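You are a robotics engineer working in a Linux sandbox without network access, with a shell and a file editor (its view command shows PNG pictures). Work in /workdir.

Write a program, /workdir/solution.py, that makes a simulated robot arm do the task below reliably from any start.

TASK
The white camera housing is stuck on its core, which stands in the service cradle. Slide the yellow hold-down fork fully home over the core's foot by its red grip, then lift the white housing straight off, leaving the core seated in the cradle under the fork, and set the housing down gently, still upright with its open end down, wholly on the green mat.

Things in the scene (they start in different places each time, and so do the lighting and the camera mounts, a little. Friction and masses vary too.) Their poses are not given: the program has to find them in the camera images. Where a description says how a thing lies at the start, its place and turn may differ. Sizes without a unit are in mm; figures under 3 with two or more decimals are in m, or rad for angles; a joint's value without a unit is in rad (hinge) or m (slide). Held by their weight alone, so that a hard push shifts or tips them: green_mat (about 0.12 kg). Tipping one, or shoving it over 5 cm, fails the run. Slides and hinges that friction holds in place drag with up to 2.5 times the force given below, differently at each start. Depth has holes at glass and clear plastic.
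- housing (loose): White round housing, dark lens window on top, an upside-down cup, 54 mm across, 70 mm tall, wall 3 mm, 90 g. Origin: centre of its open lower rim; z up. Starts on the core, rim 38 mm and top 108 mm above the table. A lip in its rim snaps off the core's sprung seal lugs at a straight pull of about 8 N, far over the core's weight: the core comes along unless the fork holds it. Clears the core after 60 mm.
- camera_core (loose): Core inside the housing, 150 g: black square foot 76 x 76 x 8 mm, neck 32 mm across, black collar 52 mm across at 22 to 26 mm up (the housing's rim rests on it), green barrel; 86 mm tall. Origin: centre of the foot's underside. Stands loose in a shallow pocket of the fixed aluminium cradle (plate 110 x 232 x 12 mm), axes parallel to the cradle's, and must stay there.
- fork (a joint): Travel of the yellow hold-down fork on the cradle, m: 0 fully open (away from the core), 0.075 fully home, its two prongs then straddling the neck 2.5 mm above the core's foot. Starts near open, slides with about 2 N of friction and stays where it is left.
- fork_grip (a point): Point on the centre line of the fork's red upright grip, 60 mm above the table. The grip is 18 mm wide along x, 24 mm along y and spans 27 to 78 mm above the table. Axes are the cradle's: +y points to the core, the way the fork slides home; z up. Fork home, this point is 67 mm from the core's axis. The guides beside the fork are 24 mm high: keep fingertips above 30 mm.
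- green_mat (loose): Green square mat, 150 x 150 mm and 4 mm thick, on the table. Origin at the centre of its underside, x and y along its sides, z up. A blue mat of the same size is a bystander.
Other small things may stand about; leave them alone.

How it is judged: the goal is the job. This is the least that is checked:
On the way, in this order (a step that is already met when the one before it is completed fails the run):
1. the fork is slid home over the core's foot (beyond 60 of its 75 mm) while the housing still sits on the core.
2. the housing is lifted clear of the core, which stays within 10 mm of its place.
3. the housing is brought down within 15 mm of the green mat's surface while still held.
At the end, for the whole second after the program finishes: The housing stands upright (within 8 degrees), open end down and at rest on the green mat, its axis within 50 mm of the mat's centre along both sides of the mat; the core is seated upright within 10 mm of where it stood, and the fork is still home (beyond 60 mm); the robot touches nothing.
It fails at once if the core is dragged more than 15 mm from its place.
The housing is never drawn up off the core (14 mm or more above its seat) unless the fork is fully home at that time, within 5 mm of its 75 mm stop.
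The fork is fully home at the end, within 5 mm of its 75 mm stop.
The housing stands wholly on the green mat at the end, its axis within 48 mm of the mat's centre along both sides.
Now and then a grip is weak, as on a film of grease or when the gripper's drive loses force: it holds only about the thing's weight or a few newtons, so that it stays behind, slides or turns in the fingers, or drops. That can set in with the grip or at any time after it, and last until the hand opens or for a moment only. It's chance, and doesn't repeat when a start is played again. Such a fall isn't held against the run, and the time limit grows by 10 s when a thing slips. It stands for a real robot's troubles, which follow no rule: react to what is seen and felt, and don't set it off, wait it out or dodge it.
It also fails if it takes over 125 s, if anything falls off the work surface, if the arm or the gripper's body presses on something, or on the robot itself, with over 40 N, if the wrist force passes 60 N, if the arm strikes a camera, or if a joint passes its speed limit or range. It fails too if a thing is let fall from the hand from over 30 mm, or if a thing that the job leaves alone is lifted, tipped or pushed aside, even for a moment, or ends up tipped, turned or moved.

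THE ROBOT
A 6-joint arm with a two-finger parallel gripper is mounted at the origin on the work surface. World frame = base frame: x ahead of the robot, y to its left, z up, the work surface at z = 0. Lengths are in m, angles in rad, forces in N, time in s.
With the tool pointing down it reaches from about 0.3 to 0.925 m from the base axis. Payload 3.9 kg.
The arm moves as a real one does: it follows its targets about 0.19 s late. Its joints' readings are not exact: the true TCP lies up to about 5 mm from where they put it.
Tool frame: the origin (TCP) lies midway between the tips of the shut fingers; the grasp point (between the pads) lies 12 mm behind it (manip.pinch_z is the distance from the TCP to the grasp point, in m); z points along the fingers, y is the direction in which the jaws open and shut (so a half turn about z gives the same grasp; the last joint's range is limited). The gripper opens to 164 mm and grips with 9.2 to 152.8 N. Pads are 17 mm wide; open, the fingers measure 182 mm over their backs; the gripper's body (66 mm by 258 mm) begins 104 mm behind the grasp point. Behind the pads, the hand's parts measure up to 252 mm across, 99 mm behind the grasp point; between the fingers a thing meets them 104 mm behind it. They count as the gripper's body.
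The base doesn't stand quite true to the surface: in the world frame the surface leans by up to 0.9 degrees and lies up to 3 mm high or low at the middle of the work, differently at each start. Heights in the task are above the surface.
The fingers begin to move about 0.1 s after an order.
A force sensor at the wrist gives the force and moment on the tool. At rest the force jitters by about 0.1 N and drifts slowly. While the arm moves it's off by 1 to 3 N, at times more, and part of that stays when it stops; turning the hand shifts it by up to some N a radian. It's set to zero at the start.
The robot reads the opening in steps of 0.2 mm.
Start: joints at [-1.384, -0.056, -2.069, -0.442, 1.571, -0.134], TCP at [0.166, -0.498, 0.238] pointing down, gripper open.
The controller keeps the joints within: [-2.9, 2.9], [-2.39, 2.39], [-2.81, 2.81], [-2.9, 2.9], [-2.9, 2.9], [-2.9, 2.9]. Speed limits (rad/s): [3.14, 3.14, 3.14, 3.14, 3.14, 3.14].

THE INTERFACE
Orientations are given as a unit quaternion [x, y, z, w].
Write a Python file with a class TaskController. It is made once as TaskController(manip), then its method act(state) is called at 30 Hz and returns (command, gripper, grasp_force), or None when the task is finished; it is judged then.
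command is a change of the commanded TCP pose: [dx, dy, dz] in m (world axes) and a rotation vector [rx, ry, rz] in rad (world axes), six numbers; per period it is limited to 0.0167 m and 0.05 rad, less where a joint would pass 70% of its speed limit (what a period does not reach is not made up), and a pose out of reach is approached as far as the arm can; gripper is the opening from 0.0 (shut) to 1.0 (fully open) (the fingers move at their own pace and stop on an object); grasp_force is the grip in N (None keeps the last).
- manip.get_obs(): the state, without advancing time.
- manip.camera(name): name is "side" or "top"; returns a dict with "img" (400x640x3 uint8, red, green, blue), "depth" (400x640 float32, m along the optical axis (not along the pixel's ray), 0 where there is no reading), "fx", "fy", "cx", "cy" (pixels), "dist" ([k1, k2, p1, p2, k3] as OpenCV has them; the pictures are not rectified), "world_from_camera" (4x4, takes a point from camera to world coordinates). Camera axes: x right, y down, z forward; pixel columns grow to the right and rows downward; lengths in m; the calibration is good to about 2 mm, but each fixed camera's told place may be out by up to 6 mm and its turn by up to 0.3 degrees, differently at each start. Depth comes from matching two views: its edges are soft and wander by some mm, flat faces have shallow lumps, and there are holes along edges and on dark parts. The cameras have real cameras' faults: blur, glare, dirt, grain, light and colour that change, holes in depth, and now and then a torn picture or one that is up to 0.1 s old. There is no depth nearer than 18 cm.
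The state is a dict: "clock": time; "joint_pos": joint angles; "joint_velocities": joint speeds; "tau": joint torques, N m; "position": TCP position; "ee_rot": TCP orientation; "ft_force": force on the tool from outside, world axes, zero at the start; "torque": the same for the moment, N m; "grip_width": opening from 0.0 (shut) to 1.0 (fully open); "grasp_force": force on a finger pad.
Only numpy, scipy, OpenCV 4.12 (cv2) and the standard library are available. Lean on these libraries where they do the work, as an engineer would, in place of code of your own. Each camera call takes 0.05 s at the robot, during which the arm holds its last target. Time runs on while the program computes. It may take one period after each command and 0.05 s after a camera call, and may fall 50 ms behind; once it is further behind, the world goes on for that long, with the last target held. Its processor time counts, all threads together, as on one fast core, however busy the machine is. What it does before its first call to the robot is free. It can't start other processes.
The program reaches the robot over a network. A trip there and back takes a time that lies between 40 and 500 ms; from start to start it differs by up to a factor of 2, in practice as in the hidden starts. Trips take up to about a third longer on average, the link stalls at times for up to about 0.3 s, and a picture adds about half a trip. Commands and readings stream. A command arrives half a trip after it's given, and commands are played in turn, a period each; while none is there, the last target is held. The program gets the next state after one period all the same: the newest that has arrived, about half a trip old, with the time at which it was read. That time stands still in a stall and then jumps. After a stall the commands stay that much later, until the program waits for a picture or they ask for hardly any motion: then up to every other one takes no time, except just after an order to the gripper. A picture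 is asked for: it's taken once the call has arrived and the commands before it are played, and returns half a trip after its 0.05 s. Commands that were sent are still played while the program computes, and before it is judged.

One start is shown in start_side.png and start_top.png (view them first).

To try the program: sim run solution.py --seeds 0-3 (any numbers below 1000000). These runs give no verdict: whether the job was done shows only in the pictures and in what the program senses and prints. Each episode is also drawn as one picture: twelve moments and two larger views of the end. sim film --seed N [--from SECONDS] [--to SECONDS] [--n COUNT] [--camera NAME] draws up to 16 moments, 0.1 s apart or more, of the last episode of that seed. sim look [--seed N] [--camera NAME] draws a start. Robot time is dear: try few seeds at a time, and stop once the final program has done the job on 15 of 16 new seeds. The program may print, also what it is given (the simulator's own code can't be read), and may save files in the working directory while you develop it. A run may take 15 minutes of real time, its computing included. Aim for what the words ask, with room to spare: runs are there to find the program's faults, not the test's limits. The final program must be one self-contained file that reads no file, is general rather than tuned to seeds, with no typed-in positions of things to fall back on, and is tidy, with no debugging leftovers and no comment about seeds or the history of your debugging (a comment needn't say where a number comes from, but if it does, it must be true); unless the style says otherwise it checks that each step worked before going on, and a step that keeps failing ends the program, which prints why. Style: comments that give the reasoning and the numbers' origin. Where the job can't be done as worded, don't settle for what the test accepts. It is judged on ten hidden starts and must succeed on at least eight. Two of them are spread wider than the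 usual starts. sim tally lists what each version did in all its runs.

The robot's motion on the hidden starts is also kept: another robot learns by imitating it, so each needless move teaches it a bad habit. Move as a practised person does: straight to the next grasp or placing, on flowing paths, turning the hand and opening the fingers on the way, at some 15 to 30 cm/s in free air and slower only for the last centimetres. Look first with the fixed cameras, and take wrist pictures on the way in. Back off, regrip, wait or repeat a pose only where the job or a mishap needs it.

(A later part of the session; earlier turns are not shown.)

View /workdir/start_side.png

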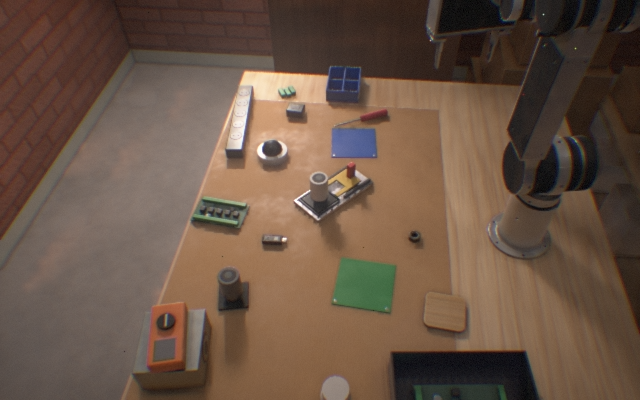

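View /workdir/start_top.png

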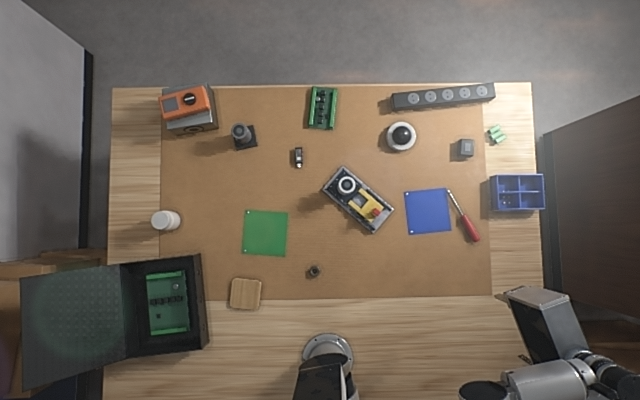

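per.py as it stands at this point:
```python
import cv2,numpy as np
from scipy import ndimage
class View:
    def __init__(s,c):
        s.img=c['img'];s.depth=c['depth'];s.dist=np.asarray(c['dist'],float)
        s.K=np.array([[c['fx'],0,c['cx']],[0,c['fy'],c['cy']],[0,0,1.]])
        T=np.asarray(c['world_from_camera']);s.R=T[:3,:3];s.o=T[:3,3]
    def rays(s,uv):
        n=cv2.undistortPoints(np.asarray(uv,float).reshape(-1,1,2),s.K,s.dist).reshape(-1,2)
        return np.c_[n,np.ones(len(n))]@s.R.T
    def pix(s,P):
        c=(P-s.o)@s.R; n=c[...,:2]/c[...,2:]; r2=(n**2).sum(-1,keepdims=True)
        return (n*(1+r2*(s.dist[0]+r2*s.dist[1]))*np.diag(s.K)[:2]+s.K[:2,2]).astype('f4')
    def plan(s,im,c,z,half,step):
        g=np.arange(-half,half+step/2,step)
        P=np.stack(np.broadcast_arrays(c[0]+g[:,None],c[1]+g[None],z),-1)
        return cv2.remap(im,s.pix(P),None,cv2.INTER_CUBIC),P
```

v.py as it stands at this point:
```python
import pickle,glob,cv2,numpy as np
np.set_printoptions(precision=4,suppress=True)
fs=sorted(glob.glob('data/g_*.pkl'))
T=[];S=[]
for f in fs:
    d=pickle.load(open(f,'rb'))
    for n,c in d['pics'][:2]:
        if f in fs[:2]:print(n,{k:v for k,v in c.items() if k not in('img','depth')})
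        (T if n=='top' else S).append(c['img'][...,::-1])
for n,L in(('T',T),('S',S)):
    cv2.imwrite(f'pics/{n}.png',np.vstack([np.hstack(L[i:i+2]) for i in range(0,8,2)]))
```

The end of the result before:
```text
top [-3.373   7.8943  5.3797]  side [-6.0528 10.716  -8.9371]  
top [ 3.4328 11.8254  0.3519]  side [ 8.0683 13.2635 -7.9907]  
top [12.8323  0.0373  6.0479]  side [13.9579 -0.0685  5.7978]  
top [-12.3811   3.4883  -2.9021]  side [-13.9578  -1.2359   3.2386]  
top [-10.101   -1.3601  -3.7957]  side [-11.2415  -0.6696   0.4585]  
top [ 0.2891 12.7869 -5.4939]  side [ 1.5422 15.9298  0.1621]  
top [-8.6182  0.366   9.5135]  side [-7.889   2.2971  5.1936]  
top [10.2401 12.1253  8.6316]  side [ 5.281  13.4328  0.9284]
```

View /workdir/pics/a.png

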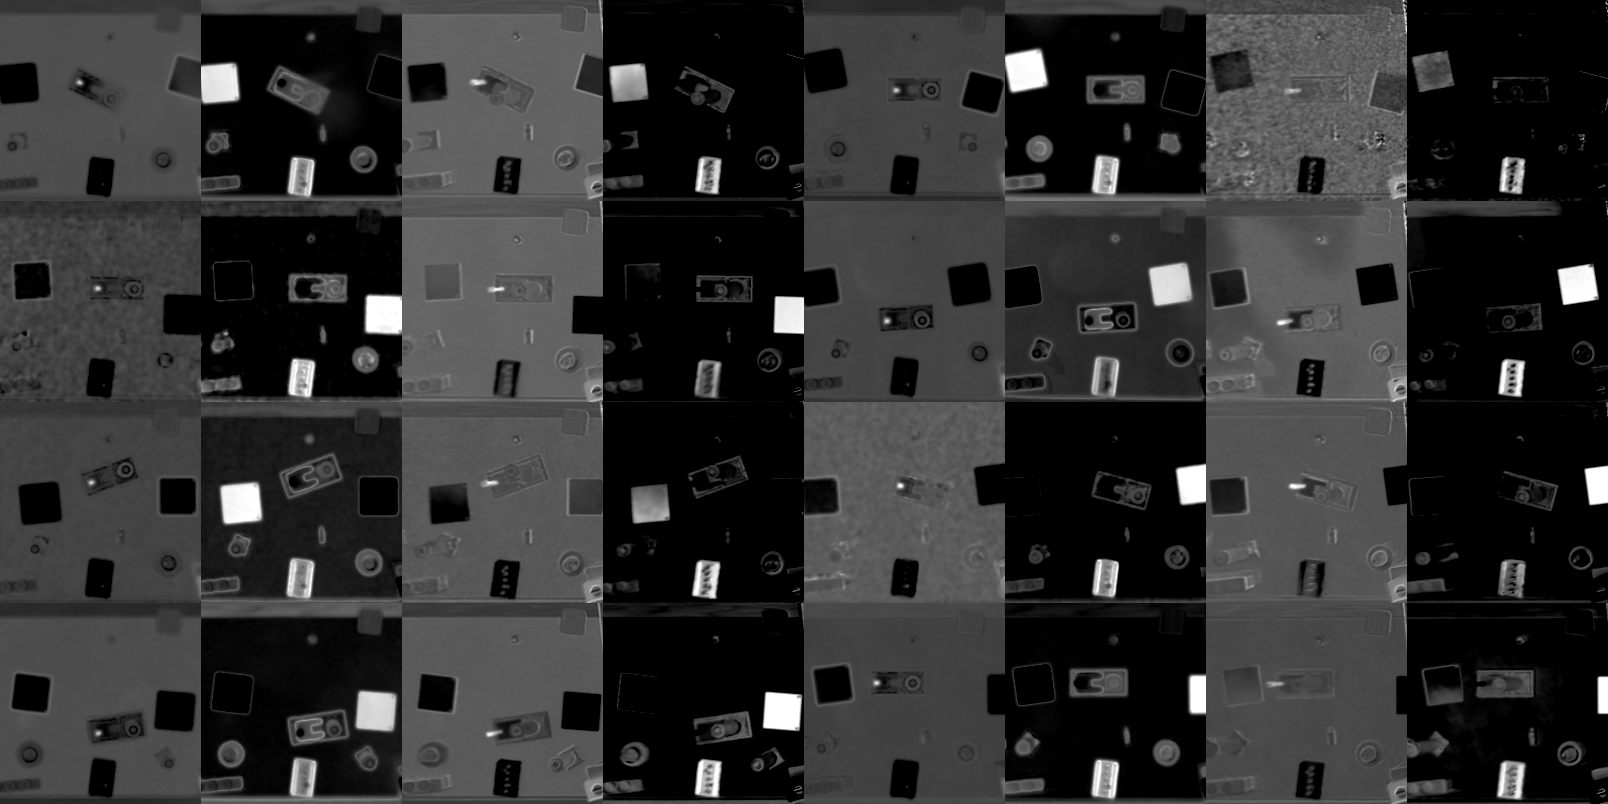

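```bash
cd /workdir; cat > per.py <<'E'
import cv2
import numpy as np
from scipy import ndimage
from scipy.spatial.transform import Rotation

# ---- Sizes from the task description (m); heights are above the table ----
HOUSING_R = 0.027
HOUSING_H = 0.070
HOUSING_TOP = 0.108          # while it sits on the core
GRIP_W = 0.018
GRIP_LOW, GRIP_TOP = 0.027, 0.078
GRIP_HOME = 0.067            # grip to core axis with the fork home
FORK_TRAVEL = 0.075
MAT_SIDE, MAT_TOP = 0.150, 0.004
LENS_R = 0.019               # dark window on the housing, read off the pictures

# The searched area is a square over the part of the table the arm reaches.
WORK_CENTRE, WORK_HALF = np.array([0.5, 0.0]), 0.6
UP = np.array([0.0, 0.0, 1.0])


class Table:
    """The leaning work surface: z = lean . (xy - WORK_CENTRE) + height."""

    def __init__(self, views):
        fits = np.mean([self._fit(v) for v in views], axis=0)
        self.lean = fits[:2]
        # Depth is biased by more than the 3 mm the surface may lie high or
        # low, so only a little of the measured height is believed.
        self.height = float(np.clip(0.2 * fits[2], -0.003, 0.003))

    @staticmethod
    def _fit(view):
        pts = view.cloud[::3, ::3].reshape(-1, 3)
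        off = pts[:, :2] - WORK_CENTRE
        near = (np.abs(off) < [0.33, 0.5]).all(1) & (np.abs(pts[:, 2]) < 0.03)
        A, z = np.c_[off[near], np.ones(near.sum())], pts[near, 2]
        keep = np.ones(len(z), bool)
        for band in (0.012, 0.008, 0.006, 0.005, 0.005):    # peel off the clutter
            plane = np.linalg.lstsq(A[keep], z[keep], rcond=None)[0]
            keep = np.abs(A @ plane - z) < band
        return plane

    def point(self, xy, height):
        """World point(s) `height` above the surface, along its normal, over xy."""
        xy = np.asarray(xy)
        z = (xy - WORK_CENTRE) @ self.lean + self.height + height
        return np.concatenate([xy - self.lean * height, z[..., None]], axis=-1)

    def height_of(self, pts):
        return pts[..., 2] - (pts[..., :2] - WORK_CENTRE) @ self.lean - self.height

    @property
    def normal(self):
        n = np.append(-self.lean, 1.0)
        return n / np.linalg.norm(n)


class View:
    """One picture with its geometry and the colour measures taken from it."""
    _rays = {}

    def __init__(self, shot):
        self.K = np.array([[shot["fx"], 0, shot["cx"]], [0, shot["fy"], shot["cy"]], [0, 0, 1.0]])
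        self.dist = np.asarray(shot["dist"], float)
        pose = np.asarray(shot["world_from_camera"], float)
        self.R, self.origin = pose[:3, :3], pose[:3, 3]

        depth = shot["depth"]
        key = self.K.tobytes()
        if key not in self._rays:
            uv = np.indices(depth.shape[::-1], np.float32).T.reshape(-1, 1, 2)
            xy = cv2.undistortPoints(uv, self.K, self.dist).reshape(*depth.shape, 2)
            self._rays[key] = np.dstack([xy, np.ones_like(depth)])
        depth = np.where(depth > 0, depth, np.nan)
        self.cloud = (self._rays[key] * depth[..., None]) @ self.R.T.astype(np.float32) + self.origin.astype(np.float32)

        # Colour ratios don't change with brightness; the 8 tames the grain of dark pixels.
        rgb = shot["img"].astype(np.float32)
        self.grey = rgb.mean(axis=2)
        r, g, b = cv2.split(cv2.GaussianBlur(rgb, (0, 0), 0.8) + 8)
        self.yellow = (g - b) / (g + b)
        self.red = (r - g) / (r + g) - 0.6 * np.maximum(self.yellow, 0)   # not orange or brown
        self.green = (g - np.maximum(r, b)) / g

    def pixels(self, pts):
        cam = (pts - self.origin) @ self.R
        xy = cam[..., :2] / cam[..., 2:]
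        r2 = (xy ** 2).sum(-1, keepdims=True)
        k1, k2, _, _, k3 = self.dist                        # the tangential terms are zero
        xy = xy * (1 + r2 * (k1 + r2 * (k2 + r2 * k3)))
        return (xy * np.diag(self.K)[:2] + self.K[:2, 2]).astype(np.float32)

    def heights(self, table):
        return table.height_of(self.cloud).astype(np.float32)


class Plan:
    """A picture redrawn to scale on a level `height` above the table; index [x, y]."""

    def __init__(self, view, table, centre, height, half, step):
        axis = np.arange(-half, half + step / 2, step)
        self.xy = np.stack(np.meshgrid(axis, axis, indexing="ij"), -1) + centre
        self.step = step
        self._map = view.pixels(table.point(self.xy, height))

    def of(self, image, interpolation=cv2.INTER_LINEAR):
        return cv2.remap(image, self._map, None, interpolation, borderMode=cv2.BORDER_REPLICATE)

    def distance(self, xy):
        return np.linalg.norm(self.xy - xy, axis=-1)

    def place(self, index):
        return self.xy[0, 0] + np.asarray(index) * self.step


def ring_match(plan, grey):
    """Correlation, per cell, with the housing's top: a dark window in a white ring."""
    n = int(HOUSING_R / plan.step)
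    r = np.hypot(*np.mgrid[-n:n + 1, -n:n + 1]) * plan.step
    mask = ((r > 0.6 * LENS_R) & (r < HOUSING_R - 0.002)).astype(np.float32)
    ring = np.tanh((r - LENS_R) / 0.002)
    ring = ((ring - ring[mask > 0].mean()) * mask).astype(np.float32)
    img = plan.of(grey, cv2.INTER_CUBIC)
    mean = cv2.filter2D(img, -1, mask / mask.sum())
    var = cv2.filter2D(img * img, -1, mask / mask.sum()) - mean ** 2
    # The added variance keeps faint patterns on plain surfaces from scoring.
    return cv2.filter2D(img, -1, ring) / np.sqrt((np.maximum(var, 0) + 25) * mask.sum() * (ring ** 2).sum())


def refine_ring(view, table, xy, height, reach):
    """Centre and score of the housing's top within `reach` of xy."""
    plan = Plan(view, table, xy, height, reach + HOUSING_R, 0.001)
    score = np.where(plan.distance(xy) <= reach, ring_match(plan, view.grey), -1)
    best = score.max()
    return plan.place(ndimage.center_of_mass(np.maximum(score - best + 0.08, 0))), best


def ring_candidates(view, table, height):
    """Places where something as tall as `height` wears the housing's ring."""
    plan = Plan(view, table, WORK_CENTRE, height, WORK_HALF, 0.003)
    score = ring_match(plan, view.grey)
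    tall = plan.of(view.heights(table), cv2.INTER_NEAREST)
    found = []
    for i, j in np.argwhere((score > 0.45) & (score == ndimage.maximum_filter(score, 15))):
        patch = tall[max(i - 6, 0):i + 7, max(j - 6, 0):j + 7]
        patch = patch[np.isfinite(patch)]
        if patch.size < 20 or abs(np.median(patch) - height) < 0.025:    # a hole rules nothing out
            found.append((score[i, j], plan.xy[i, j]))
    return [xy for _, xy in sorted(found, key=lambda f: -f[0])[:6]]


def find_grip(view, table, core):
    """Place of the red grip within the fork's travel of `core`, and its contrast.

    A box's outline is symmetric about its centre from any side, so the centre
    of the red patch, drawn at the grip's mid height, lies on the grip's axis.
    """
    far = GRIP_HOME + FORK_TRAVEL
    plan = Plan(view, table, core, (GRIP_LOW + GRIP_TOP) / 2, far + 0.04, 0.0015)
    red, dist = plan.of(view.red), plan.distance(core)
    smooth = cv2.GaussianBlur(red, (0, 0), 2)
    allowed = (dist > GRIP_HOME - 0.015) & (dist < far + 0.012)
    peak = np.unravel_index(np.argmax(np.where(allowed, smooth, -1)), red.shape)
    ground = np.median(red[plan.distance(plan.xy[peak]) < 0.035])
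    contrast = smooth[peak] - ground
    cover = np.clip((red - ground) / max(contrast, 1e-3) - 0.35, 0, 0.3)
    labels, _ = ndimage.label(cover > 0)
    return plan.place(ndimage.center_of_mass(cover, labels, labels[peak])), contrast


def fork_yellowness(view, table, core, grip):
    """How much yellower the fork's plate beside the grip is than the core's black foot."""
    along = (core - grip) / np.linalg.norm(core - grip)
    across = np.array([along[1], -along[0]])
    plate = np.array([grip + a * along + c * across for a in (0, 0.01, 0.02) for c in (-0.024, 0.024)])
    values = cv2.remap(view.yellow, view.pixels(table.point(plate[None], GRIP_LOW)), None, cv2.INTER_LINEAR)
    return float(np.median(values))


def find_mat(view, table):
    """Centre of the green square of the mat's size, or None."""
    plan = Plan(view, table, WORK_CENTRE, MAT_TOP, WORK_HALF, 0.003)
    green = plan.of(view.green)
    best, least = None, 0.25
    for level in (0.12, 0.06, 0.2, 0.02):                   # light and glare shift the level
        mask = cv2.morphologyEx((green > level).astype(np.uint8), cv2.MORPH_OPEN, np.ones((3, 3)))
        for outline in cv2.findContours(mask, cv2.RETR_EXTERNAL, cv2.CHAIN_APPROX_SIMPLE)[0]:
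            (j, i), sides, _ = cv2.minAreaRect(outline)
            sides = (np.array(sides) + 0.5) * plan.step / MAT_SIDE
            filled = cv2.contourArea(outline) * (plan.step / MAT_SIDE) ** 2 / sides.prod()
            misfit = np.abs(sides - 1).sum() + (1 - filled)
            if misfit < least:
                best, least = plan.place((i, j)), misfit
    return best,least
E
cat > v4.py <<'E'
import pickle,glob,time
from per import *
np.set_printoptions(precision=1,suppress=True,linewidth=170)
fs=sorted(glob.glob('data/g_*.pkl'))
for f in fs:
    d=pickle.load(open(f,'rb'));print()
    for k in range(3):
        t=time.process_time()
        top,side=[View(c) for n,c in d['pics'][2*k:2*k+2]]
        T=Table([top,side])
        for c in ring_candidates(top,T,HOUSING_TOP):
            c,s=refine_ring(top,T,c,HOUSING_TOP,.006);g,gs=find_grip(top,T,c)
            c2,s2=refine_ring(side,T,c,HOUSING_TOP,.025);g2,gs2=find_grip(side,T,c2)
            print(c*1e3,'%.2f'%s,(g-c)*1e3,'%.2f y%.2f'%(gs,fork_yellowness(top,T,c,g)),'| d',(c2-c)*1e3,'%.2f'%s2,(g2-c2-g+c)*1e3,'%.2f'%gs2,'D %.1f'%(np.linalg.norm(g-c)*1e3))
        m,l=find_mat(top,T);m2,l2=find_mat(side,T)
        print('    mat',m*1e3,'%.2f %.2f'%(l,l2),None if m2 is None else (m2-m)*1e3,'t %.2f'%(time.process_time()-t))
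E
python3 v4.py
```

```text

[536.7  42. ] 0.97 [ -59.2 -124. ] 0.26 y0.26 | d [-3.5  2.6] 0.96 [ 1.8 -0.9] 0.25 D 137.4
[ 716.  -329.4] 0.93 [-113.1   19.8] 0.00 y0.13 | d [ 15.9 -15.9] 0.55 [111.1 -92.4] 0.10 D 114.9
[472.9 534.4] 0.54 [   5.4 -135.1] 0.02 y-0.19 | d [ 12.4 -17.4] 0.10 [-154.6   47.4] 0.06 D 135.2
[ 150.7 -599.4] 0.41 [124.   99.5] 0.01 y0.14 | d [23.2 -1.3] 0.34 [-149.3 -214.9] 0.10 D 159.0
    mat [ 482.  -337.1] 0.08 0.11 [-2.2  4.7] t 0.39
[536.7  42. ] 0.97 [ -59.2 -124. ] 0.26 y0.26 | d [-3.5  2.7] 0.97 [ 1.8 -0.9] 0.26 D 137.4
[ 716.  -329.4] 0.93 [-131.4   39.9] 0.00 y0.12 | d [ 15.6 -15.7] 0.55 [ 130.1 -113.4] 0.10 D 137.3
[472.9 534.3] 0.54 [   8.1 -135.1] 0.02 y-0.19 | d [ 12.2 -18.7] 0.11 [-158.4   46. ] 0.07 D 135.4
[ 150.9 -599.4] 0.41 [151.8  97.9] 0.00 y0.14 | d [23.4 -1.5] 0.34 [-178.  -218.8] 0.11 D 180.7
    mat [ 482.  -337.2] 0.08 0.11 [-2.2  4.7] t 0.31
[536.6  42. ] 0.97 [ -59.1 -124. ] 0.26 y0.26 | d [-3.4  2.6] 0.97 [ 1.7 -0.9] 0.26 D 137.3
[ 716.  -329.4] 0.93 [-72.3  91.5] 0.00 y0.12 | d [ 15.9 -16.3] 0.55 [  68.9 -165. ] 0.10 D 116.6
[472.8 534.3] 0.54 [   2.2 -136.1] 0.02 y-0.19 | d [ 12.6 -19.3] 0.11 [-151.9   47.5] 0.06 D 136.1
[ 150.8 -599.3] 0.41 [121.6  93.2] 0.01 y0.14 | d [22.8 -0.8] 0.34 [-146.9 -212.1] 0.11 D 153.3
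[ -72.2 -513.2] 0.46 [  45.9 -109.1] 0.02 y0.06 | d [11.9  1.4] 0.37 [-22.  138.5] 0.16 D 118.4
    mat [ 482.  -337.1] 0.08 0.11 [-2.2  4.7] t 0.34

[ 712.8 -312.8] 0.95 [-42.  32.] 0.05 y0.18 | d [ 1.6 15.8] 0.83 [19.2 40.1] 0.06 D 52.8
[498.  127.8] 0.97 [  -0.8 -138.1] 0.28 y0.28 | d [3.  3.9] 0.98 [0.  1.8] 0.25 D 138.1
[439.7 479.7] 0.52 [-87.    3.2] 0.10 y0.15 | d [ -3. -23.] 0.23 [-30.9 -33.7] 0.10 D 87.1
    mat [605.5 338.7] 0.07 0.08 [2.5 6.3] t 0.25
[497.9 127.8] 0.97 [  -0.3 -137.7] 0.26 y0.28 | d [3.  3.8] 0.97 [-0.4  1.6] 0.26 D 137.7
[ 712.4 -312.9] 0.95 [141.7 -30.4] 0.07 y0.21 | d [ 2.  15.6] 0.80 [-162.8  103. ] 0.06 D 144.9
[439.9 479.2] 0.57 [-86.1  -6.7] 0.07 y0.16 | d [ -2.7 -23. ] 0.23 [-35.3 -23.7] 0.12 D 86.4
[ 160.  -599.7] 0.33 [-71.6 -52.6] 0.11 y0.09 | d [-11.8  -2.1] 0.37 [  4.5 -59.4] 0.13 D 88.8
    mat [605.6 338.8] 0.08 0.08 [2.4 6.2] t 0.27
[497.9 127.8] 0.97 [  -1.2 -137.6] 0.27 y0.30 | d [3.  3.9] 0.98 [0.5 1. ] 0.26 D 137.6
[ 712.4 -312.8] 0.94 [ 21.1 -70.1] 0.06 y0.19 | d [ 2.1 15.3] 0.82 [-43.9 142.2] 0.05 D 73.2
[ 160.5 -600. ] 0.31 [-40.4 -61.4] 0.08 y0.12 | d [-12.7  -5.5] 0.34 [-28.2 -48.6] 0.10 D 73.5
[ 94.8 409.8] 0.48 [-24.2 108.4] 0.10 y0.10 | d [ 2.9 23.5] 0.30 [  98.2 -134. ] 0.14 D 111.0
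[ -69.8 -406.8] 0.46 [-95.8 -97.4] 0.15 y0.00 | d [  5.8 -10.3] 0.32 [-23.3 207.2] 0.27 D 136.6
    mat [605.8 339.2] 0.09 0.08 [2.7 5.7] t 0.30

[ 719.1 -244.1] 0.96 [ -79.2 -103.5] 0.01 y0.12 | d [ 1.9 17. ] 0.73 [ 52.1 183.3] 0.06 D 130.3
[423.3  95.2] 0.96 [  47.5 -130.8] 0.26 y0.24 | d [2.7 6.3] 0.97 [-1.6  4.3] 0.25 D 139.1
[448.  528.3] 0.54 [  74.7 -152.7] 0.02 y-0.07 | d [ -3.9 -22. ] 0.28 [-179.9   74.5] 0.18 D 170.0
    mat [ 555.2 -245.7] 0.14 0.23 [7.  9.3] t 0.28
[ 719.2 -244. ] 0.96 [103.4 -74.9] 0.01 y0.13 | d [ 1.9 17. ] 0.73 [-155.2  -72. ] 0.04 D 127.7
[423.4  95.3] 0.96 [  47.2 -131. ] 0.27 y0.24 | d [2.7 6.3] 0.97 [-1.3  4.8] 0.27 D 139.2
[448.  528.4] 0.54 [  74.9 -153.1] 0.02 y-0.07 | d [ -3.7 -22. ] 0.29 [-202.2   69.7] 0.16 D 170.4
[ 93.4 404.2] 0.50 [139.9 -49. ] 0.01 y0.12 | d [ 1.7 22.9] 0.22 [-90.6  29. ] 0.16 D 148.2
[861.6 428.4] 0.47 [-15.4  41.5] 0.01 y0.03 | d [ 3.4 -5.2] 0.55 [ 30.5 -38.7] 0.18 D 44.3
    mat [ 555.2 -245.6] 0.14 0.20 [7.  8.1] t 0.34
[ 719.1 -244. ] 0.96 [-46.6  18.6] 0.01 y0.10 | d [ 1.9 17.1] 0.73 [193.3  12.3] 0.06 D 50.1
[423.4  95.1] 0.96 [  47.4 -130.7] 0.27 y0.24 | d [2.7 6.2] 0.97 [-1.5  4.3] 0.26 D 139.0
[448.  528.4] 0.55 [  72.9 -153.3] 0.03 y-0.08 | d [ -4.1 -22. ] 0.29 [-196.4   70.4] 0.15 D 169.8
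[ 173.7 -599.3] 0.47 [-79.3 -63.5] 0.04 y0.07 | d [13.7 -2.3] 0.37 [-25.3 -49.2] 0.14 D 101.6
    mat [ 555.  -245.7] 0.14 0.22 [ 9.5 10.2] t 0.31

[641.8 125.4] 0.97 [  23.3 -133.7] 0.25 y0.22 | d [ 2.2 -6. ] 0.98 [ -0.1 -13.1] 0.28 D 135.7
[768.5 259.1] 0.96 [104.4 159.8] 0.04 y0.06 | d [1.2 3.8] 0.93 [ -1.7 -45.8] 0.06 D 190.9
    mat [582.9 304.4] 0.08 0.07 [ 1.9 -3.8] t 0.22
[641.8 125.5] 0.97 [  23.3 -133.8] 0.25 y0.22 | d [ 2.2 -6. ] 0.98 [ -0.1 -13.4] 0.29 D 135.8
[768.4 259.1] 0.96 [104.3 159.7] 0.04 y0.06 | d [1.2 3.9] 0.95 [ -1.2 -46.1] 0.06 D 190.8
    mat [582.9 304.2] 0.08 0.07 [ 1.9 -3.6] t 0.21
[641.8 125.4] 0.97 [  23.4 -133.7] 0.25 y0.22 | d [ 2.2 -6.1] 0.98 [ -0.1 -13.4] 0.29 D 135.7
[768.4 259.1] 0.96 [104.4 159.8] 0.04 y0.06 | d [1.2 3.9] 0.94 [ -1.1 -46.7] 0.06 D 190.8
[472.9 551.2] 0.49 [ 68.4 -52. ] 0.00 y0.09 | d [-11.4  -6.2] 0.04 [-202.3  -72.6] 0.03 D 85.9
    mat [582.9 304.4] 0.08 0.07 [ 1.9 -3.8] t 0.26

[505.7 101.5] 0.96 [   2.2 -133.9] 0.25 y0.27 | d [ 1.8 -1.8] 0.96 [-0.8 -2.7] 0.17 D 133.9
[719.  255.9] 0.95 [129.8 150.4] 0.01 y0.07 | d [0.  9.6] 0.85 [-159.4 -284.1] 0.12 D 198.7
[ -76.7 -401. ] 0.44 [ -71.  -142.8] 0.04 y0.00 | d [  7.  -14.3] 0.26 [135.2 162.4] 0.30 D 159.4
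    mat [ 429.7 -325.2] 0.09 0.25 None t 0.26
[505.9 101.4] 0.97 [   2.1 -133.8] 0.25 y0.27 | d [ 1.7 -1.7] 0.95 [ 0.2 -6. ] 0.18 D 133.8
[719.2 255.8] 0.95 [-136.3   46.5] 0.03 y-0.08 | d [0.1 9.8] 0.82 [  92.  -179.3] 0.09 D 144.1
[ 92.1 410.6] 0.52 [154.6 -60.9] 0.00 y0.18 | d [-2.  22.6] 0.47 [-124.    24.1] 0.22 D 166.1
[498.1 472. ] 0.47 [  28.7 -114.4] 0.03 y-0.27 | d [ -1.  -22.2] 0.15 [-61.6 184.9] 0.10 D 117.9
[861.1 431.9] 0.46 [-33.4  54.2] 0.01 y0.08 | d [-0.7 -9.9] 0.55 [ 50.6 -56.1] 0.20 D 63.7
    mat [ 429.7 -325.2] 0.09 0.25 None t 0.31
[505.6 101.6] 0.97 [   2.2 -133.9] 0.25 y0.27 | d [ 1.9 -1.8] 0.96 [-0.   0.5] 0.18 D 133.9
[719. 256.] 0.95 [128.9 150.4] 0.01 y0.07 | d [0.  9.9] 0.87 [-189.2 -283.9] 0.11 D 198.1
[497.3 472. ] 0.55 [  27.5 -114.8] 0.03 y-0.27 | d [ -4.4 -23.3] 0.19 [-167.7  100. ] 0.13 D 118.1
[ 92.4 410.3] 0.51 [158.4 -60.8] 0.00 y0.17 | d [-2.3 22.9] 0.48 [-7.5 38.1] 0.20 D 169.7
    mat [ 429.7 -325.2] 0.09 0.25 None t 0.26

[614.9  68.5] 0.96 [  10.2 -136.7] 0.30 y0.21 | d [3.  2.1] 0.97 [ 2.1 -9.9] 0.32 D 137.0
[ 739.9 -256.1] 0.95 [  98.3 -107.9] 0.01 y0.09 | d [ 4.5 13.2] 0.92 [ 12.8 151.2] 0.09 D 146.0
[471.7 504.7] 0.52 [-118.2  -32.7] 0.01 y0.08 | d [ -1.5 -23.1] 0.21 [-19.8 -26.4] 0.24 D 122.6
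[863.  428.7] 0.47 [-23.1  51.7] 0.01 y0.01 | d [ 1.3 -3.9] 0.48 [ 36.4 -43.8] 0.19 D 56.6
    mat [481.8 265.6] 0.13 0.07 [1.2 4. ] t 0.28
[614.8  68.4] 0.96 [  10.3 -136.6] 0.31 y0.22 | d [3. 2.] 0.96 [ 1.9 -8.8] 0.31 D 137.0
[ 739.8 -256.2] 0.95 [ 96.6 -84.5] 0.01 y0.09 | d [ 4.6 13. ] 0.93 [  4.3 120. ] 0.08 D 128.3
[863.  428.8] 0.47 [-36.5  24.8] 0.01 y0.02 | d [ 1.3 -4.3] 0.48 [ 51.3 -13.7] 0.19 D 44.2
    mat [482.  265.4] 0.13 0.07 [1.  4.3] t 0.24
[614.8  68.4] 0.96 [  10.3 -136.6] 0.30 y0.21 | d [3. 2.] 0.97 [ 2.2 -9.8] 0.31 D 137.0
[ 739.8 -256.2] 0.95 [  98.8 -106.8] 0.01 y0.09 | d [ 4.6 12.9] 0.93 [-93.8 171.9] 0.08 D 145.5
[471.5 504.7] 0.52 [-125.1  -45.1] 0.01 y0.06 | d [ -1.3 -23.2] 0.20 [-31.5 -19.2] 0.11 D 133.0
[863.  428.8] 0.47 [-38.8  29.4] 0.01 y0.01 | d [ 1.4 -4.4] 0.47 [ 53.5 -19.6] 0.19 D 48.7
    mat [482.1 265.5] 0.13 0.08 [0.8 4.2] t 0.29

[518.3 123. ] 0.98 [ -36.3 -139. ] 0.32 y0.28 | d [1.3 2.1] 0.98 [ 0.4 -3.9] 0.30 D 143.6
[ 748.9 -261.5] 0.95 [  99.9 -109.6] 0.11 y0.13 | d [-0.9 10.9] 0.79 [-139.6  -34.6] 0.14 D 148.3
[818. 387.] 0.48 [49.3 63.4] 0.09 y0.20 | d [-10.7 -21.4] 0.45 [ 21.6 -48.5] 0.07 D 80.3
[474.  509.8] 0.48 [-140.9   41. ] 0.06 y0.07 | d [ -2.4 -19.6] 0.32 [  -1.9 -106.2] 0.16 D 146.8
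    mat [477.4 372.6] 0.08 0.10 [2.3 6.6] t 0.30
[518.1 123. ] 0.98 [ -36.4 -138.9] 0.31 y0.28 | d [1.4 2.1] 0.98 [ 0.5 -3.6] 0.31 D 143.6
[ 748.9 -261.7] 0.95 [ 102.1 -121.9] 0.10 y0.12 | d [-0.9 10.7] 0.79 [-138.5  -21.4] 0.10 D 159.0
[ 158.5 -600.7] 0.34 [-63.5 -37.2] 0.12 y0.08 | d [-14.1  -5. ] 0.43 [ 45.7 -56.5] 0.26 D 73.6
[818.2 386.9] 0.47 [53.7 55.2] 0.10 y0.21 | d [-11.  -21.3] 0.44 [ 17.8 -38.3] 0.06 D 77.0
    mat [477.4 373. ] 0.08 0.10 [2.4 6.1] t 0.29
[518.2 123. ] 0.98 [ -36.7 -139.6] 0.29 y0.28 | d [1.4 2.3] 0.97 [ 0.7 -3.5] 0.30 D 144.3
[ 749.  -261.6] 0.94 [ 87.2 -25.7] 0.06 y0.17 | d [-1.  10.9] 0.79 [-125.7 -117.5] 0.12 D 90.9
[818.1 386.8] 0.50 [ 1.9 96.2] 0.09 y0.10 | d [-11.  -21.2] 0.44 [ 69.8 -81.3] 0.06 D 96.2
    mat [477.5 373.2] 0.08 0.10 [2.1 5.9] t 0.27

[466.6  32.9] 0.97 [   1.  -142.2] 0.28 y0.30 | d [3.9 3.8] 0.96 [-0.4  1.5] 0.17 D 142.2
[ 711.8 -308.9] 0.95 [-163.4   35.3] 0.04 y0.12 | d [ 13.6 -16.6] 0.16 [291.7  11.8] 0.04 D 167.2
[490.2 555.6] 0.53 [113.4  46.1] 0.00 y0.14 | d [ -5.4 -22.3] 0.30 [-258.5 -152.7] 0.04 D 122.4
    mat [515. 420.] 0.06 0.06 [3.  7.5] t 0.25
[466.6  32.9] 0.97 [   1.  -142.2] 0.28 y0.30 | d [3.8 3.8] 0.96 [-0.5  2. ] 0.18 D 142.2
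[ 711.8 -308.9] 0.95 [-163.5   34.6] 0.04 y0.12 | d [ 14.1 -16.9] 0.18 [291.7   1.7] 0.04 D 167.1
[490.3 555.6] 0.52 [115.8  40.9] 0.00 y0.14 | d [ -5.4 -22.4] 0.30 [-254.4 -118.1] 0.02 D 122.8
    mat [515. 420.] 0.05 0.06 [3.  7.5] t 0.25
[466.7  32.9] 0.97 [   0.9 -142.2] 0.28 y0.30 | d [3.9 3.8] 0.96 [-0.4  1.8] 0.17 D 142.2
[ 711.8 -308.9] 0.95 [-163.2   35.6] 0.04 y0.12 | d [ 14.2 -16.4] 0.18 [289.7   5.5] 0.04 D 167.1
[490.4 555.7] 0.52 [111.9  49.4] 0.00 y0.14 | d [ -5.3 -22.3] 0.30 [-255.7 -153. ] 0.04 D 122.3
    mat [515. 420.] 0.06 0.06 [3.  7.5] t 0.26
```

```bash
cd /workdir; sed -i 's/return best,least/return best/' per.py; cat per.py > exp.py; cat >> exp.py <<'E'

import pickle,time
class TaskController:
    def __init__(s,m):
        s.m=m;s.gen=None;s.log=[];s.g=1.;s.f=10.;s.tag='';s.pics=[]
    def act(s,st):
        s.st=st
        if s.gen is None:
            s.p=st['position'].copy();s.R=Rotation.from_quat(st['ee_rot']);s.gen=s.run()
        p,R=s.p.copy(),s.R
        try: next(s.gen)
        except StopIteration:
            n='/workdir/data/e_%d.pkl'%(time.time()*1000);print(n)
            pickle.dump((s.log,s.info,s.pics),open(n,'wb'));return None
        s.log.append(dict(st,cmd=s.p.copy(),tag=s.tag,g=s.g))
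        return np.r_[s.p-p,(s.R*R.inv()).as_rotvec()],s.g,s.f
    def mv(s,q,T,R=None):
        p=s.p.copy();R0=s.R;w=np.zeros(3) if R is None else (R*R0.inv()).as_rotvec();n=int(T*30)
        for i in range(1,n+1):
            u=i/n;u=u*u*(3-2*u);s.p=p+(q-p)*u;s.R=Rotation.from_rotvec(w*u)*R0;yield
    def lin(s,d,T):
        n=int(T*30)
        for i in range(n): s.p=s.p+d/n;yield
    def w(s,T):
        for i in range(int(T*30)):yield
    def pic(s):
        s.pics.append([s.tag]+[s.m.camera(n) for n in('top','side')])
    def run(s):
        s.pic();top,side=[View(c) for c in s.pics[0][1:]];T=Table([top,side])
        L=[]
        for c in ring_candidates(top,T,HOUSING_TOP):
            c,sc=refine_ring(top,T,c,HOUSING_TOP,.006);g,gs=find_grip(top,T,c);L.append((sc*gs,c,g))
        _,c,g=max(L,key=lambda x:x[0]);c2,_=refine_ring(side,T,c,HOUSING_TOP,.025);mat=find_mat(top,T)
        d=(c2-c)/2;c=c+d;g=g+d;mat=mat+d;print('d',2*d)
        n=T.normal;Y=T.point(c,0)-T.point(g,0);D=np.linalg.norm(Y);Y/=D;X=np.cross(Y,n)
        R=Rotation.from_matrix(np.c_[-Y,-X,-n]);s.info=dict(X=X,Y=Y,n=n,c=T.point(c,0),g=T.point(g,0),mat=T.point(mat,0),D=D)
        s.tag='go';s.g=.3
        yield from s.mv(T.point(g,.15),3,R)
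        yield from s.mv(T.point(g,.048),1);yield from s.w(1)
        s.tag='close';s.g=0;yield from s.w(2)
        s.tag='lat';yield from s.lin(X*.002,.5);yield from s.w(.7);yield from s.lin(-X*.004,1);yield from s.w(.7);yield from s.lin(X*.002,.5)
        s.tag='slide';yield from s.mv(s.p+Y*(D-.067-.006),1.2);yield from s.lin(Y*.012,1.2);yield from s.w(1)
        s.tag='open';s.g=.55;yield from s.w(1.3);s.pic()
        s.tag='toh';yield from s.mv(T.point(c,.068),1);yield from s.w(.8)
        s.tag='close2';s.g=0;yield from s.w(2)
        s.tag='f20';s.f=20;yield from s.w(.7)
        s.tag='pull';yield from s.lin(n*.02,1);yield from s.mv(s.p+n*.08,1);yield from s.w(.8);s.pic()
        s.tag='carry';yield from s.mv(T.point(mat,.13),2);s.f=10;yield from s.mv(T.point(mat,.034+.012),1)
        s.tag='down';yield from s.w(.7);f0=s.st['ft_force'][2]
        for i in range(120):
            s.p=s.p-n*.008/30;yield
            if s.st['ft_force'][2]-f0>3:break
        s.tag='rest';yield from s.w(1)
        s.tag='rel';s.g=.55;yield from s.w(1);yield from s.mv(s.p+n*.1,1);yield from s.w(.7);s.pic()
E
sim run exp.py --seeds 0-2
cat > plot.py <<'E'
import pickle,sys,cv2,numpy as np
def plot(f,out):
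    log,I=pickle.load(open(f,'rb'))[:2]
    B=np.array([I['X'],I['Y'],I['n']]);t=np.array([l['clock'] for l in log])
    A=lambda k:np.array([l[k] for l in log])
    P=(A('position')-I['c'])@B.T*1e3;C=(A('cmd')-I['c'])@B.T*1e3;F=A('ft_force')@B.T
    W=1600;H=220;ims=[]
    for name,S,lo,hi in(('F',F.T,-30,30),('F',F.T,-6,6),('P',np.r_[P.T,C.T],-160,180),('w,gf',[A('grip_width')*164,A('grasp_force'),A('g')*164],0,100)):
        im=np.full((H,W,3),255,'u1');x=lambda v:(v/t[-1]*(W-1));y=lambda v:(H-1)*(hi-v)/(hi-lo)
        for v in np.linspace(lo,hi,7):cv2.line(im,(0,int(y(v))),(W,int(y(v))),(220,)*3);cv2.putText(im,'%.0f'%v,(0,int(y(v))+10),0,.4,(0,0,0))
        for i,l in enumerate(log):
            if i and l['tag']!=log[i-1]['tag']:cv2.line(im,(int(x(t[i])),0),(int(x(t[i])),H),(180,)*3);cv2.putText(im,l['tag']+' %.1f'%t[i],(int(x(t[i])),12+12*(i%3)),0,.4,(0,0,0))
        for s,c in zip(S,[(0,0,255),(0,150,0),(255,0,0),(180,180,255),(150,220,150),(255,190,190)]):cv2.polylines(im,[np.c_[x(t),y(s)].astype('i4')],False,c,1,cv2.LINE_AA)
        ims.append(im)
    cv2.imwrite(out,np.vstack(ims))
if __name__=='__main__':
    for i,f in enumerate(sys.argv[1:]):plot(f,'pics/p%d.png'%i)
E
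python3 plot.py data/e_*.pkl
```

```text
seed 0: ran (38.93 s, 0.12 s of it while the program computed)
  peaks (forces smoothed over 0.04 s; joint_speed as a share of its limit): {'wrist_N': 27.34, 'joint_speed': 0.31}
  printed:
    d [-0.00348636  0.00263756]
    /workdir/data/e_1799215426731.pkl
seed 1: ran (40.07 s, 0.11 s of it while the program computed)
  peaks (forces smoothed over 0.04 s; joint_speed as a share of its limit): {'wrist_N': 28.5, 'joint_speed': 0.25}
  printed:
    d [ 0.00215345 -0.0060212 ]
    /workdir/data/e_1799215428462.pkl
seed 2: ran (40.08 s, 0.12 s of it while the program computed)
  peaks (forces smoothed over 0.04 s; joint_speed as a share of its limit): {'wrist_N': 29.65, 'joint_speed': 0.27}
  printed:
    d [0.00302972 0.00386532]
    /workdir/data/e_1799215428608.pkl
seed 0 drawn, picture: /workdir/pics/film_11_0.png
seed 1 drawn, picture: /workdir/pics/film_11_1.png
seed 2 drawn, picture: /workdir/pics/film_11_2.png
3 run
```

View /workdir/pics/film_11_0.png

View /workdir/pics/p0.png

View /workdir/pics/p1.png

View /workdir/pics/p2.png

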